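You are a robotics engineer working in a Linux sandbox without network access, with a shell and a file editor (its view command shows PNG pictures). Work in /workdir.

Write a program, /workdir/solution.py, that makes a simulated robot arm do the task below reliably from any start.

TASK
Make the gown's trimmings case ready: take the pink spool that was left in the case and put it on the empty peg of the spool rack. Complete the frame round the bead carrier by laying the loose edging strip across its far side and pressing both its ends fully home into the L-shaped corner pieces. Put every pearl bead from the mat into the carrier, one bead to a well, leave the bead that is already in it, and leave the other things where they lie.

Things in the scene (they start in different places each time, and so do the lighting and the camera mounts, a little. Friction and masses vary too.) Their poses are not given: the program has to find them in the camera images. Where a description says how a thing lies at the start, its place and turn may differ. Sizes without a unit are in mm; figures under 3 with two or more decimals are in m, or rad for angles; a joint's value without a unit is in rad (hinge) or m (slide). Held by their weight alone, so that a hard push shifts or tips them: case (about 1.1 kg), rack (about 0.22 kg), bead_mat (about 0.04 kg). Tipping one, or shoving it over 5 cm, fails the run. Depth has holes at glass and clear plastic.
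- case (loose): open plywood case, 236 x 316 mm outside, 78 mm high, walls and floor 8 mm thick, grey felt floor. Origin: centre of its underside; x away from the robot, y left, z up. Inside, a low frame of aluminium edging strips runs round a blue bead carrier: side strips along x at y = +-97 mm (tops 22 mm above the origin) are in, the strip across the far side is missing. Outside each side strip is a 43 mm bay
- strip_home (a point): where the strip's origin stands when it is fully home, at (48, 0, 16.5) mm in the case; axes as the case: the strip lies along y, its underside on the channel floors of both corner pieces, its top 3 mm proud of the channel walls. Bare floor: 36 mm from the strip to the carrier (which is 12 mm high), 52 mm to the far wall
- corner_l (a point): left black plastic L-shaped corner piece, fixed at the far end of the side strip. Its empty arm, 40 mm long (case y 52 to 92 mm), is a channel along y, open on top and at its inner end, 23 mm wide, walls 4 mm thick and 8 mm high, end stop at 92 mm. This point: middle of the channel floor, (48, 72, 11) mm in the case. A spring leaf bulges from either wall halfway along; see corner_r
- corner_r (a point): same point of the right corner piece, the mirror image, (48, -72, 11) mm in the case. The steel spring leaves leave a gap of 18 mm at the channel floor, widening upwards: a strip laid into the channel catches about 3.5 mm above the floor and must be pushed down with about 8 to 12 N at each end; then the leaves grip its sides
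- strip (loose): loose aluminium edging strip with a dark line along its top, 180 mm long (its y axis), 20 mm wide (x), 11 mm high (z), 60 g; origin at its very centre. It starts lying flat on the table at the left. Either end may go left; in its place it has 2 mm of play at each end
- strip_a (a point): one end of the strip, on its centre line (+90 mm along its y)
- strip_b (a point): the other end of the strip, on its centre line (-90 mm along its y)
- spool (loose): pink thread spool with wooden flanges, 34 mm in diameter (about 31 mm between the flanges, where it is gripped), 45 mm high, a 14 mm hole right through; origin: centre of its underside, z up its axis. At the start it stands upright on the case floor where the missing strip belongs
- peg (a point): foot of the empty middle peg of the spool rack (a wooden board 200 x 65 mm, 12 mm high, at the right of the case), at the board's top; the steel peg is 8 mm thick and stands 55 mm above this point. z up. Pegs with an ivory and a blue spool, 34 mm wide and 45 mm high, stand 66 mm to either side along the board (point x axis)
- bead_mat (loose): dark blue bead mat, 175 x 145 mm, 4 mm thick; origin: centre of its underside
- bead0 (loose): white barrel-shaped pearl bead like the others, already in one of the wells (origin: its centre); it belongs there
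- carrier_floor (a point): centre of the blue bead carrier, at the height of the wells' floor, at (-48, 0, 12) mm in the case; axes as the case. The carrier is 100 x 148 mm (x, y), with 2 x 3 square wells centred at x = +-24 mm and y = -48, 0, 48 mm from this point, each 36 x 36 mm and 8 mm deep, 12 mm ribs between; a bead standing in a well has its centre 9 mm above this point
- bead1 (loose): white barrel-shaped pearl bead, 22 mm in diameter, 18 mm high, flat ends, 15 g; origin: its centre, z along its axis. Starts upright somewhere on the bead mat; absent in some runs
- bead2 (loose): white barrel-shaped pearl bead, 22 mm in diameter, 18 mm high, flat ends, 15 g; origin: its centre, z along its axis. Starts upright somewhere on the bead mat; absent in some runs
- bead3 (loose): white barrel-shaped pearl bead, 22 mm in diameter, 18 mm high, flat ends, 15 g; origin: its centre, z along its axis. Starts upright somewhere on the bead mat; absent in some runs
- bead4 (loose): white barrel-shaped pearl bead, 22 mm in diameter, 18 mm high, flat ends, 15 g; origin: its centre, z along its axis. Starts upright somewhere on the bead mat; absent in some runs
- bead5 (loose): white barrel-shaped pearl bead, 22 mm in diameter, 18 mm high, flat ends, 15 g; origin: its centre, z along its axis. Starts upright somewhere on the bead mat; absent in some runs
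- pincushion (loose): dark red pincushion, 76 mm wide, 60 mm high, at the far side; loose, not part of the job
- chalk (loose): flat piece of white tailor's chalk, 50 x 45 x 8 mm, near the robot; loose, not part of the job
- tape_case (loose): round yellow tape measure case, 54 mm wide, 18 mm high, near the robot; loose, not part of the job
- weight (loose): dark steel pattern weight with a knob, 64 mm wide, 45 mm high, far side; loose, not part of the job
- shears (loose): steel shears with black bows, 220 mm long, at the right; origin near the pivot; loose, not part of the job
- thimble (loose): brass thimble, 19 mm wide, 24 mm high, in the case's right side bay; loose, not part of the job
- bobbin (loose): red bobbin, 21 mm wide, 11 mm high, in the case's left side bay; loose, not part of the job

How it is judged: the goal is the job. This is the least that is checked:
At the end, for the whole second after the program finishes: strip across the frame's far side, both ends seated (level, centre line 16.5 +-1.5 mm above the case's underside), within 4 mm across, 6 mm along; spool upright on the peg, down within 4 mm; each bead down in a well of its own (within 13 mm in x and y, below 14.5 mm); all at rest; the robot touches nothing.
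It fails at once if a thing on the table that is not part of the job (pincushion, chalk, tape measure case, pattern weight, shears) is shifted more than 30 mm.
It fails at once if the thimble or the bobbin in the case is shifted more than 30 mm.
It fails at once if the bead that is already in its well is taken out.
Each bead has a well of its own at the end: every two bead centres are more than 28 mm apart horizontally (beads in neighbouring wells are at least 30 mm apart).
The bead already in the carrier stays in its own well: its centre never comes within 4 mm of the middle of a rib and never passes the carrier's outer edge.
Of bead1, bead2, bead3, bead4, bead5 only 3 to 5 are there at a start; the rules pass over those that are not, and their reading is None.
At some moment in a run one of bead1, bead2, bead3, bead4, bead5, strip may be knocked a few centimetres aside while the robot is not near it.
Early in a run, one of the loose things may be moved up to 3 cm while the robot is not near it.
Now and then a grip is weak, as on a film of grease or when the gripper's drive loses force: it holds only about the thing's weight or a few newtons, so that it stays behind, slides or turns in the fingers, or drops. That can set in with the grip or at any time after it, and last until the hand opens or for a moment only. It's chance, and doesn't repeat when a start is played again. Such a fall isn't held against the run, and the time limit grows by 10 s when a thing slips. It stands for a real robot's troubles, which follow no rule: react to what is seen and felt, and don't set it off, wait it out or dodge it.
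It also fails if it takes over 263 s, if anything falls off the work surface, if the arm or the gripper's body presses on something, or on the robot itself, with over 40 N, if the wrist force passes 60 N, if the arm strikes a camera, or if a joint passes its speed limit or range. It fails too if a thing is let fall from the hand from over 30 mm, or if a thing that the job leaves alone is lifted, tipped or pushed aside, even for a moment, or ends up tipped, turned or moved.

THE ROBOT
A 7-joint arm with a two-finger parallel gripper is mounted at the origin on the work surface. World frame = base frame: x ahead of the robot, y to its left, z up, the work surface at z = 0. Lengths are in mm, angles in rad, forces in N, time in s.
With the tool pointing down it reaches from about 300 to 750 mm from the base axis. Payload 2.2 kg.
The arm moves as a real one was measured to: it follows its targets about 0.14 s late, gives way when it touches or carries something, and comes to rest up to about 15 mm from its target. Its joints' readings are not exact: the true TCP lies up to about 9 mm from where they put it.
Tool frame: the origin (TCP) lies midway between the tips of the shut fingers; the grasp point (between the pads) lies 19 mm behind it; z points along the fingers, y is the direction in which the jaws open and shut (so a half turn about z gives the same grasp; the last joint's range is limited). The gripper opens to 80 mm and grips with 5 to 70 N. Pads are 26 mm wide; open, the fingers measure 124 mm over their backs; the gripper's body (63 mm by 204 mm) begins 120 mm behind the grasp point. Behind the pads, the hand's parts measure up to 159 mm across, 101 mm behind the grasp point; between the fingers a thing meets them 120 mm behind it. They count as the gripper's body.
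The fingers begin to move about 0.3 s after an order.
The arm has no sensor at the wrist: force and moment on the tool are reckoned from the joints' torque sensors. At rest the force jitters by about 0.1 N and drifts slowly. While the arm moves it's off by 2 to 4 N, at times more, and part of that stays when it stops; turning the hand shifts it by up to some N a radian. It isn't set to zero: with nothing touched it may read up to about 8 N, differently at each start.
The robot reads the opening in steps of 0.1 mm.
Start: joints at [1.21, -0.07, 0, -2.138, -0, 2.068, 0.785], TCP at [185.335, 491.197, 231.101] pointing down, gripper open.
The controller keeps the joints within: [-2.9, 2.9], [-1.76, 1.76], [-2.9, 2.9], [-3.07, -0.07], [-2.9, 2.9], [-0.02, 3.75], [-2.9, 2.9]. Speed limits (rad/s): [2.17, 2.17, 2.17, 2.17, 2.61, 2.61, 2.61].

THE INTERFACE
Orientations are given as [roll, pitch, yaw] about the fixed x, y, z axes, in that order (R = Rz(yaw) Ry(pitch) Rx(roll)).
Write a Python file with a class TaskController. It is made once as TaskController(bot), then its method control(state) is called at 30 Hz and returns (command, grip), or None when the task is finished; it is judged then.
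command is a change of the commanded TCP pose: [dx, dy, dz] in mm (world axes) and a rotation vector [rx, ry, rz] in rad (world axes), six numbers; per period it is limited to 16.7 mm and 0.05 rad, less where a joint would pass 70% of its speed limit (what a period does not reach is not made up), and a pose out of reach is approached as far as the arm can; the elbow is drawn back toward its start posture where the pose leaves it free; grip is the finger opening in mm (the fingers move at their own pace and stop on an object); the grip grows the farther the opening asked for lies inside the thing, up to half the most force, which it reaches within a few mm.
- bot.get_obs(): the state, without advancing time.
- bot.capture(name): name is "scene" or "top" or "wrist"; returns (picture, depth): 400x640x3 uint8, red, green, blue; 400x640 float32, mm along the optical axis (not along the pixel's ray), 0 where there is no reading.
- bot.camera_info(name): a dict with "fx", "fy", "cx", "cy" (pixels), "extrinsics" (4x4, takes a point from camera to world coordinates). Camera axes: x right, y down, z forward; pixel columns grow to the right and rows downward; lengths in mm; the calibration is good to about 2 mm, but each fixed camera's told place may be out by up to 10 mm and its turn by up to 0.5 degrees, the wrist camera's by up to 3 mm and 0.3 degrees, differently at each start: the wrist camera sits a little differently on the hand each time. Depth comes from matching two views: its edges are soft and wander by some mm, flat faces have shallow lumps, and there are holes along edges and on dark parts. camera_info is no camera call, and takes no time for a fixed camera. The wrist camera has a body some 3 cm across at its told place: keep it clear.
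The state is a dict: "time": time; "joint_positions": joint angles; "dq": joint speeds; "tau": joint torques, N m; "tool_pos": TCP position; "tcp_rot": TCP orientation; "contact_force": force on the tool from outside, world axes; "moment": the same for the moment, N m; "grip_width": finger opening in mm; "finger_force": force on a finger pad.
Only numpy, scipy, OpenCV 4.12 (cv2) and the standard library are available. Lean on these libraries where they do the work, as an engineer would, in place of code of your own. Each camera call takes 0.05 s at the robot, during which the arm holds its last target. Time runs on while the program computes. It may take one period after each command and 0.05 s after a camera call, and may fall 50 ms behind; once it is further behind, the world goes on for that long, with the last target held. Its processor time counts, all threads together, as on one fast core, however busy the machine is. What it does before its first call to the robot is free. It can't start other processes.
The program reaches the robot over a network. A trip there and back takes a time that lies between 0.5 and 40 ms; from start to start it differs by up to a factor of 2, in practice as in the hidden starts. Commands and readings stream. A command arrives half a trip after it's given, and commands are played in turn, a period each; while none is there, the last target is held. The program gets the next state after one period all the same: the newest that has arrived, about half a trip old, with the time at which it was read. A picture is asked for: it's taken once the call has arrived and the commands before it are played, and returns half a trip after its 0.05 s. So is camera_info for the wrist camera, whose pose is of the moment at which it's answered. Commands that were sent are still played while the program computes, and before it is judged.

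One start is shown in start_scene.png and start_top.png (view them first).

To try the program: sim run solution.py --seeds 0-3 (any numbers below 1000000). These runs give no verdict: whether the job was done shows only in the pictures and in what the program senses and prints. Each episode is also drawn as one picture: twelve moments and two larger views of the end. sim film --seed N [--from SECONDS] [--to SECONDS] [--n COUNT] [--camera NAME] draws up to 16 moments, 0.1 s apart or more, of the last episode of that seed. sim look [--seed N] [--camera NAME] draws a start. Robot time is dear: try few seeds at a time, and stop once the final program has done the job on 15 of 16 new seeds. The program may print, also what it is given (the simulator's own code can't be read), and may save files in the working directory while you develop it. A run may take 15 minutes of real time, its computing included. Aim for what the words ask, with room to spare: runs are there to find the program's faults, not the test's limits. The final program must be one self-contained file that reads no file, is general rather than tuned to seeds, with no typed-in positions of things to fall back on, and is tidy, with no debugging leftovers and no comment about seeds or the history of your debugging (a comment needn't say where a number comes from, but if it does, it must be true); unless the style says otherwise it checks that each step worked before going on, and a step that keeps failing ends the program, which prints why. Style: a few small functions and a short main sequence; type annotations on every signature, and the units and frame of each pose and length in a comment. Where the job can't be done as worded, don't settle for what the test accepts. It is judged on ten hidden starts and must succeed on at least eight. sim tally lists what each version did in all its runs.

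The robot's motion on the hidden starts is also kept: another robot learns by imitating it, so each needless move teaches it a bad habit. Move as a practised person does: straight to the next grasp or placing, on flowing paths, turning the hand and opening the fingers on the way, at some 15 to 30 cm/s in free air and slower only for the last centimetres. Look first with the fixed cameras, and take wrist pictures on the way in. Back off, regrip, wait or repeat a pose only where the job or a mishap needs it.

View /workdir/start_scene.png

View /workdir/start_top.png

```bash
cd /workdir; ls -la; sim --help; sim run --help; sim look --help; sim film --help; nproc; python3 -V
```

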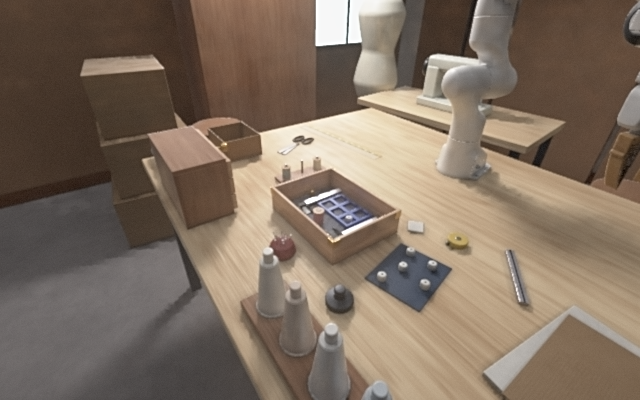

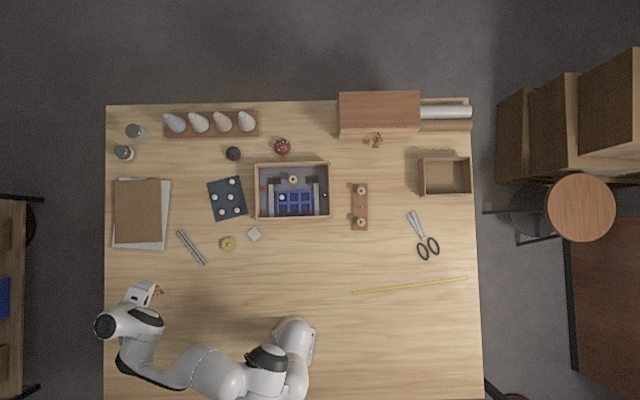

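```text
total 708
drwxr-xr-x  3 agent agent   4096 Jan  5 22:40 .
drwxr-xr-x 23 root  root    4096 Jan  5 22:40 ..
drwxr-xr-x  2 agent agent   4096 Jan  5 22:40 pics
-rw-r--r--  1 agent agent 336256 Jan  1  1970 start_scene.png
-rw-r--r--  1 agent agent 369934 Jan  1  1970 start_top.png
usage: sim [-h] {run,look,film,tally} ...

positional arguments:
  {run,look,film,tally}

options:
  -h, --help            show this help message and exit
usage: sim run [-h] [--seeds SEEDS] [--film] program

positional arguments:
  program

options:
  -h, --help     show this help message and exit
  --seeds SEEDS
  --film
usage: sim look [-h] [--seed SEED] [--camera CAMERA]

options:
  -h, --help       show this help message and exit
  --seed SEED
  --camera CAMERA
usage: sim film [-h] [--seed SEED] [--from START] [--to STOP] [--n N]
                [--camera CAMERA]

options:
  -h, --help       show this help message and exit
  --seed SEED
  --from START
  --to STOP
  --n N
  --camera CAMERA
4
Python 3.13.15
```

```bash
cd /workdir; mkdir -p dev data; cat > dev/probe0.py <<'E'
import numpy as np, pickle, time, os
class TaskController:
    def __init__(s,bot):
        s.bot=bot
    def control(s,st):
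        d={'st':st}
        for n in ('scene','top','wrist'):
            d[n]=s.bot.capture(n)+(s.bot.camera_info(n),)
        np.set_printoptions(precision=3,suppress=True)
        print(st)
        for n in ('scene','top','wrist'): print(n,d[n][2])
        tag='%d'%(abs(np.array(d['top'][2]['extrinsics'])[0,3])*1000)
        print(tag, os.getcwd())
        pickle.dump(d,open('data/start_%s.pkl'%tag,'wb'))
        return None
E
time sim run dev/probe0.py --seeds 0-5; ls data pics; python3 -c "import matplotlib; print('mpl')"
```

```text
seed 0: ran (1.59 s)
  peaks (forces smoothed over 0.04 s; joint_speed as a share of its limit): {'wrist_N': 0.04, 'joint_speed': 0.0}
  printed:
    {'time': 0.0, 'joint_positions': array([ 1.21 , -0.069, -0.001, -2.137, -0.   ,  2.068,  0.785]), 'dq': array([-0.003, -0.001, -0.002, -0.   ,  0.001,  0.004,  0.   ]), 'tau': array([  0.768, -28.605,   0.788,  22.806,   0.813,   2.134,  -0.094]), 'tool_pos': array([185.855, 491.189, 230.955]), 'tcp_rot': array([-3.142,  0.   ,  1.209]), 'contact_force': array([ 1.589,  0.998, -1.54 ]), 'moment': array([ 0.125, -0.334, -0.088]), 'finger_force': 0.0, 'grip_width': 80.497}
    scene {'fx': 316.70921686190127, 'fy': 316.70921686190127, 'cx': 316.8359508456378, 'cy': 196.15764112262337, 'extrinsics': array([[  -0.825,    0.303,   -0.478, 1055.613],
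           [   0.566,    0.458,   -0.686,  600.359],
           [   0.011,   -0.836,   -0.549,  593.574],
           [   0.   ,    0.   ,    0.   ,    1.   ]])}
    top {'fx': 416.6031715023483, 'fy': 416.6031715023483, 'cx': 317.1476664135483, 'cy': 195.9846795052878, 'extrinsics': array([[  -0.01 ,   -0.997,    0.073,  463.249],
           [  -1.   ,    0.01 ,   -0.001, -104.774],
           [   0.   ,   -0.073,   -0.997, 1777.326],
           [   0.   ,    0.   ,    0.   ,    1.   ]])}
    wrist {'fx': 334.15430140076376, 'fy': 334.15430140076376, 'cx': 317.51553224113286, 'cy': 197.30775602495646, 'extrinsics': array([[  0.935,  -0.343,  -0.088, 211.082],
           [ -0.354,  -0.905,  -0.234, 561.369],
           [  0.   ,   0.251,  -0.968, 416.189],
           [  0.   ,   0.   ,   0.   ,   1.   ]])}
    463249 /workdir
seed 1: ran (1.52 s)
  peaks (forces smoothed over 0.04 s; joint_speed as a share of its limit): {'wrist_N': 0.04, 'joint_speed': 0.0}
  printed:
    {'time': 0.0, 'joint_positions': array([ 1.21 , -0.069, -0.001, -2.137,  0.   ,  2.068,  0.785]), 'dq': array([-0.002, -0.   ,  0.003,  0.002,  0.002,  0.002,  0.001]), 'tau': array([  0.43 , -27.924,   0.475,  23.518,   0.571,   2.803,  -0.103]), 'tool_pos': array([185.857, 491.19 , 230.951]), 'tcp_rot': array([-3.142,  0.   ,  1.209]), 'contact_force': array([-0.419, -2.417, -0.437]), 'moment': array([-0.089,  0.025, -0.091]), 'finger_force': 0.0, 'grip_width': 80.497}
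    scene {'fx': 316.70921686190127, 'fy': 316.70921686190127, 'cx': 316.8359508456378, 'cy': 196.15764112262337, 'extrinsics': array([[  -0.813,    0.309,   -0.494, 1060.137],
           [   0.583,    0.44 ,   -0.683,  580.113],
           [   0.007,   -0.843,   -0.538,  551.369],
           [   0.   ,    0.   ,    0.   ,    1.   ]])}
    top {'fx': 416.6031715023483, 'fy': 416.6031715023483, 'cx': 317.1476664135483, 'cy': 195.9846795052878, 'extrinsics': array([[  -0.02 ,   -0.997,    0.08 ,  440.796],
           [  -1.   ,    0.02 ,    0.005,  -92.691],
           [  -0.006,   -0.08 ,   -0.997, 1795.209],
           [   0.   ,    0.   ,    0.   ,    1.   ]])}
    wrist {'fx': 334.15430140076376, 'fy': 334.15430140076376, 'cx': 317.51553224113286, 'cy': 197.30775602495646, 'extrinsics': array([[  0.935,  -0.343,  -0.088, 211.082],
           [ -0.354,  -0.905,  -0.234, 561.369],
           [  0.   ,   0.251,  -0.968, 416.188],
           [  0.   ,   0.   ,   0.   ,   1.   ]])}
    440796 /workdir
seed 2: ran (1.56 s)
  peaks (forces smoothed over 0.04 s; joint_speed as a share of its limit): {'wrist_N': 0.04, 'joint_speed': 0.0}
  printed:
    {'time': 0.0, 'joint_positions': array([ 1.21 , -0.069, -0.001, -2.137, -0.   ,  2.068,  0.785]), 'dq': array([ 0.002,  0.001,  0.001, -0.002,  0.001,  0.001,  0.   ]), 'tau': array([ -0.047, -28.794,  -0.041,  23.398,   0.457,   2.522,  -0.03 ]), 'tool_pos': array([185.854, 491.195, 230.953]), 'tcp_rot': array([-3.142,  0.   ,  1.209]), 'contact_force': array([-0.137,  0.284, -1.712]), 'moment': array([0.047, 0.117, 0.013]), 'finger_force': 0.0, 'grip_width': 80.497}
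    scene {'fx': 316.70921686190127, 'fy': 316.70921686190127, 'cx': 316.8359508456378, 'cy': 196.15764112262337, 'extrinsics': array([[  -0.82 ,    0.322,   -0.474, 1073.639],
           [   0.572,    0.43 ,   -0.698,  609.738],
           [  -0.021,   -0.843,   -0.537,  575.378],
           [   0.   ,    0.   ,    0.   ,    1.   ]])}
    top {'fx': 416.6031715023483, 'fy': 416.6031715023483, 'cx': 317.1476664135483, 'cy': 195.9846795052878, 'extrinsics': array([[   0.014,   -0.997,    0.08 ,  455.732],
           [  -1.   ,   -0.015,   -0.015,  -77.649],
           [   0.016,   -0.08 ,   -0.997, 1804.988],
           [   0.   ,    0.   ,    0.   ,    1.   ]])}
    wrist {'fx': 334.15430140076376, 'fy': 334.15430140076376, 'cx': 317.51553224113286, 'cy': 197.30775602495646, 'extrinsics': array([[  0.935,  -0.343,  -0.088, 211.08 ],
           [ -0.354,  -0.905,  -0.234, 561.371],
           [  0.   ,   0.251,  -0.968, 416.186],
           [  0.   ,   0.   ,   0.   ,   1.   ]])}
    455731 /workdir
seed 3: ran (1.57 s)
  peaks (forces smoothed over 0.04 s; joint_speed as a share of its limit): {'wrist_N': 0.04, 'joint_speed': 0.0}
  printed:
    {'time': 0.0, 'joint_positions': array([ 1.21 , -0.069, -0.001, -2.137,  0.   ,  2.068,  0.785]), 'dq': array([ 0.   ,  0.001, -0.001, -0.001,  0.   , -0.001, -0.   ]), 'tau': array([  0.403, -26.79 ,   0.385,  21.276,   0.633,   1.953,  -0.014]), 'tool_pos': array([185.855, 491.192, 230.953]), 'tcp_rot': array([-3.142,  0.   ,  1.209]), 'contact_force': array([0.917, 0.967, 1.981]), 'moment': array([ 0.128, -0.105, -0.015]), 'finger_force': 0.0, 'grip_width': 80.497}
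    scene {'fx': 316.70921686190127, 'fy': 316.70921686190127, 'cx': 316.8359508456378, 'cy': 196.15764112262337, 'extrinsics': array([[  -0.82 ,    0.315,   -0.478, 1074.165],
           [   0.572,    0.439,   -0.693,  595.201],
           [  -0.008,   -0.842,   -0.54 ,  576.942],
           [   0.   ,    0.   ,    0.   ,    1.   ]])}
    top {'fx': 416.6031715023483, 'fy': 416.6031715023483, 'cx': 317.1476664135483, 'cy': 195.9846795052878, 'extrinsics': array([[   0.024,   -0.998,    0.057,  468.296],
           [  -1.   ,   -0.023,    0.003,  -94.198],
           [  -0.002,   -0.057,   -0.998, 1805.054],
           [   0.   ,    0.   ,    0.   ,    1.   ]])}
    wrist {'fx': 334.15430140076376, 'fy': 334.15430140076376, 'cx': 317.51553224113286, 'cy': 197.30775602495646, 'extrinsics': array([[  0.935,  -0.343,  -0.088, 211.081],
           [ -0.354,  -0.905,  -0.234, 561.37 ],
           [  0.   ,   0.251,  -0.968, 416.189],
           [  0.   ,   0.   ,   0.   ,   1.   ]])}
    468296 /workdir
seed 4: ran (1.6 s)
  peaks (forces smoothed over 0.04 s; joint_speed as a share of its limit): {'wrist_N': 0.04, 'joint_speed': 0.0}
  printed:
    {'time': 0.0, 'joint_positions': array([ 1.21 , -0.069, -0.001, -2.137,  0.   ,  2.068,  0.785]), 'dq': array([-0.001, -0.001, -0.001,  0.   ,  0.001, -0.   , -0.   ]), 'tau': array([ -1.138, -28.26 ,  -1.132,  23.719,  -0.071,   3.054,  -0.26 ]), 'tool_pos': array([185.856, 491.194, 230.954]), 'tcp_rot': array([-3.142,  0.   ,  1.209]), 'contact_force': array([-3.382, -1.166, -0.515]), 'moment': array([-0.139,  0.515, -0.198]), 'finger_force': 0.0, 'grip_width': 80.497}
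    scene {'fx': 316.70921686190127, 'fy': 316.70921686190127, 'cx': 316.8359508456378, 'cy': 196.15764112262337, 'extrinsics': array([[  -0.808,    0.313,   -0.5  , 1071.309],
           [   0.59 ,    0.421,   -0.689,  619.072],
           [  -0.005,   -0.851,   -0.525,  580.007],
           [   0.   ,    0.   ,    0.   ,    1.   ]])}
    top {'fx': 416.6031715023483, 'fy': 416.6031715023483, 'cx': 317.1476664135483, 'cy': 195.9846795052878, 'extrinsics': array([[   0.009,   -0.997,    0.082,  442.672],
           [  -1.   ,   -0.009,    0.011, -106.375],
           [  -0.01 ,   -0.082,   -0.997, 1796.85 ],
           [   0.   ,    0.   ,    0.   ,    1.   ]])}
    wrist {'fx': 334.15430140076376, 'fy': 334.15430140076376, 'cx': 317.51553224113286, 'cy': 197.30775602495646, 'extrinsics': array([[  0.935,  -0.343,  -0.088, 211.082],
           [ -0.354,  -0.905,  -0.234, 561.368],
           [  0.   ,   0.251,  -0.968, 416.188],
           [  0.   ,   0.   ,   0.   ,   1.   ]])}
    442672 /workdir
seed 5: ran (1.56 s)
  peaks (forces smoothed over 0.04 s; joint_speed as a share of its limit): {'wrist_N': 0.04, 'joint_speed': 0.0}
  printed:
    {'time': 0.0, 'joint_positions': array([ 1.21 , -0.069, -0.001, -2.137,  0.   ,  2.068,  0.785]), 'dq': array([-0.001, -0.002,  0.001, -0.   ,  0.001, -0.003, -0.002]), 'tau': array([ -0.173, -28.312,  -0.165,  23.309,   0.594,   2.798,   0.143]), 'tool_pos': array([185.853, 491.187, 230.951]), 'tcp_rot': array([-3.142,  0.   ,  1.209]), 'contact_force': array([-0.627, -0.863, -0.478]), 'moment': array([-0.239,  0.098,  0.143]), 'finger_force': 0.0, 'grip_width': 80.497}
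    scene {'fx': 316.70921686190127, 'fy': 316.70921686190127, 'cx': 316.8359508456378, 'cy': 196.15764112262337, 'extrinsics': array([[  -0.839,    0.273,   -0.47 , 1063.853],
           [   0.543,    0.456,   -0.705,  590.682],
           [   0.021,   -0.847,   -0.531,  577.784],
           [   0.   ,    0.   ,    0.   ,    1.   ]])}
    top {'fx': 416.6031715023483, 'fy': 416.6031715023483, 'cx': 317.1476664135483, 'cy': 195.9846795052878, 'extrinsics': array([[  -0.019,   -0.997,    0.071,  452.826],
           [  -1.   ,    0.018,   -0.012,  -82.153],
           [   0.011,   -0.071,   -0.997, 1785.698],
           [   0.   ,    0.   ,    0.   ,    1.   ]])}
    wrist {'fx': 334.15430140076376, 'fy': 334.15430140076376, 'cx': 317.51553224113286, 'cy': 197.30775602495646, 'extrinsics': array([[  0.935,  -0.343,  -0.088, 211.081],
           [ -0.354,  -0.905,  -0.234, 561.371],
           [  0.   ,   0.251,  -0.968, 416.187],
           [  0.   ,   0.   ,   0.   ,   1.   ]])}
    452826 /workdir
6 run
data:
start_440796.pkl
start_442672.pkl
start_452826.pkl
start_455731.pkl
start_463249.pkl
start_468296.pkl

pics:

real	0m6.999s
user	0m0.023s
sys	0m0.004s
Traceback (most recent call last):
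  File "<string>", line 1, in <module>
    import matplotlib; print('mpl')
    ^^^^^^^^^^^^^^^^^
ModuleNotFoundError: No module named 'matplotlib'
```

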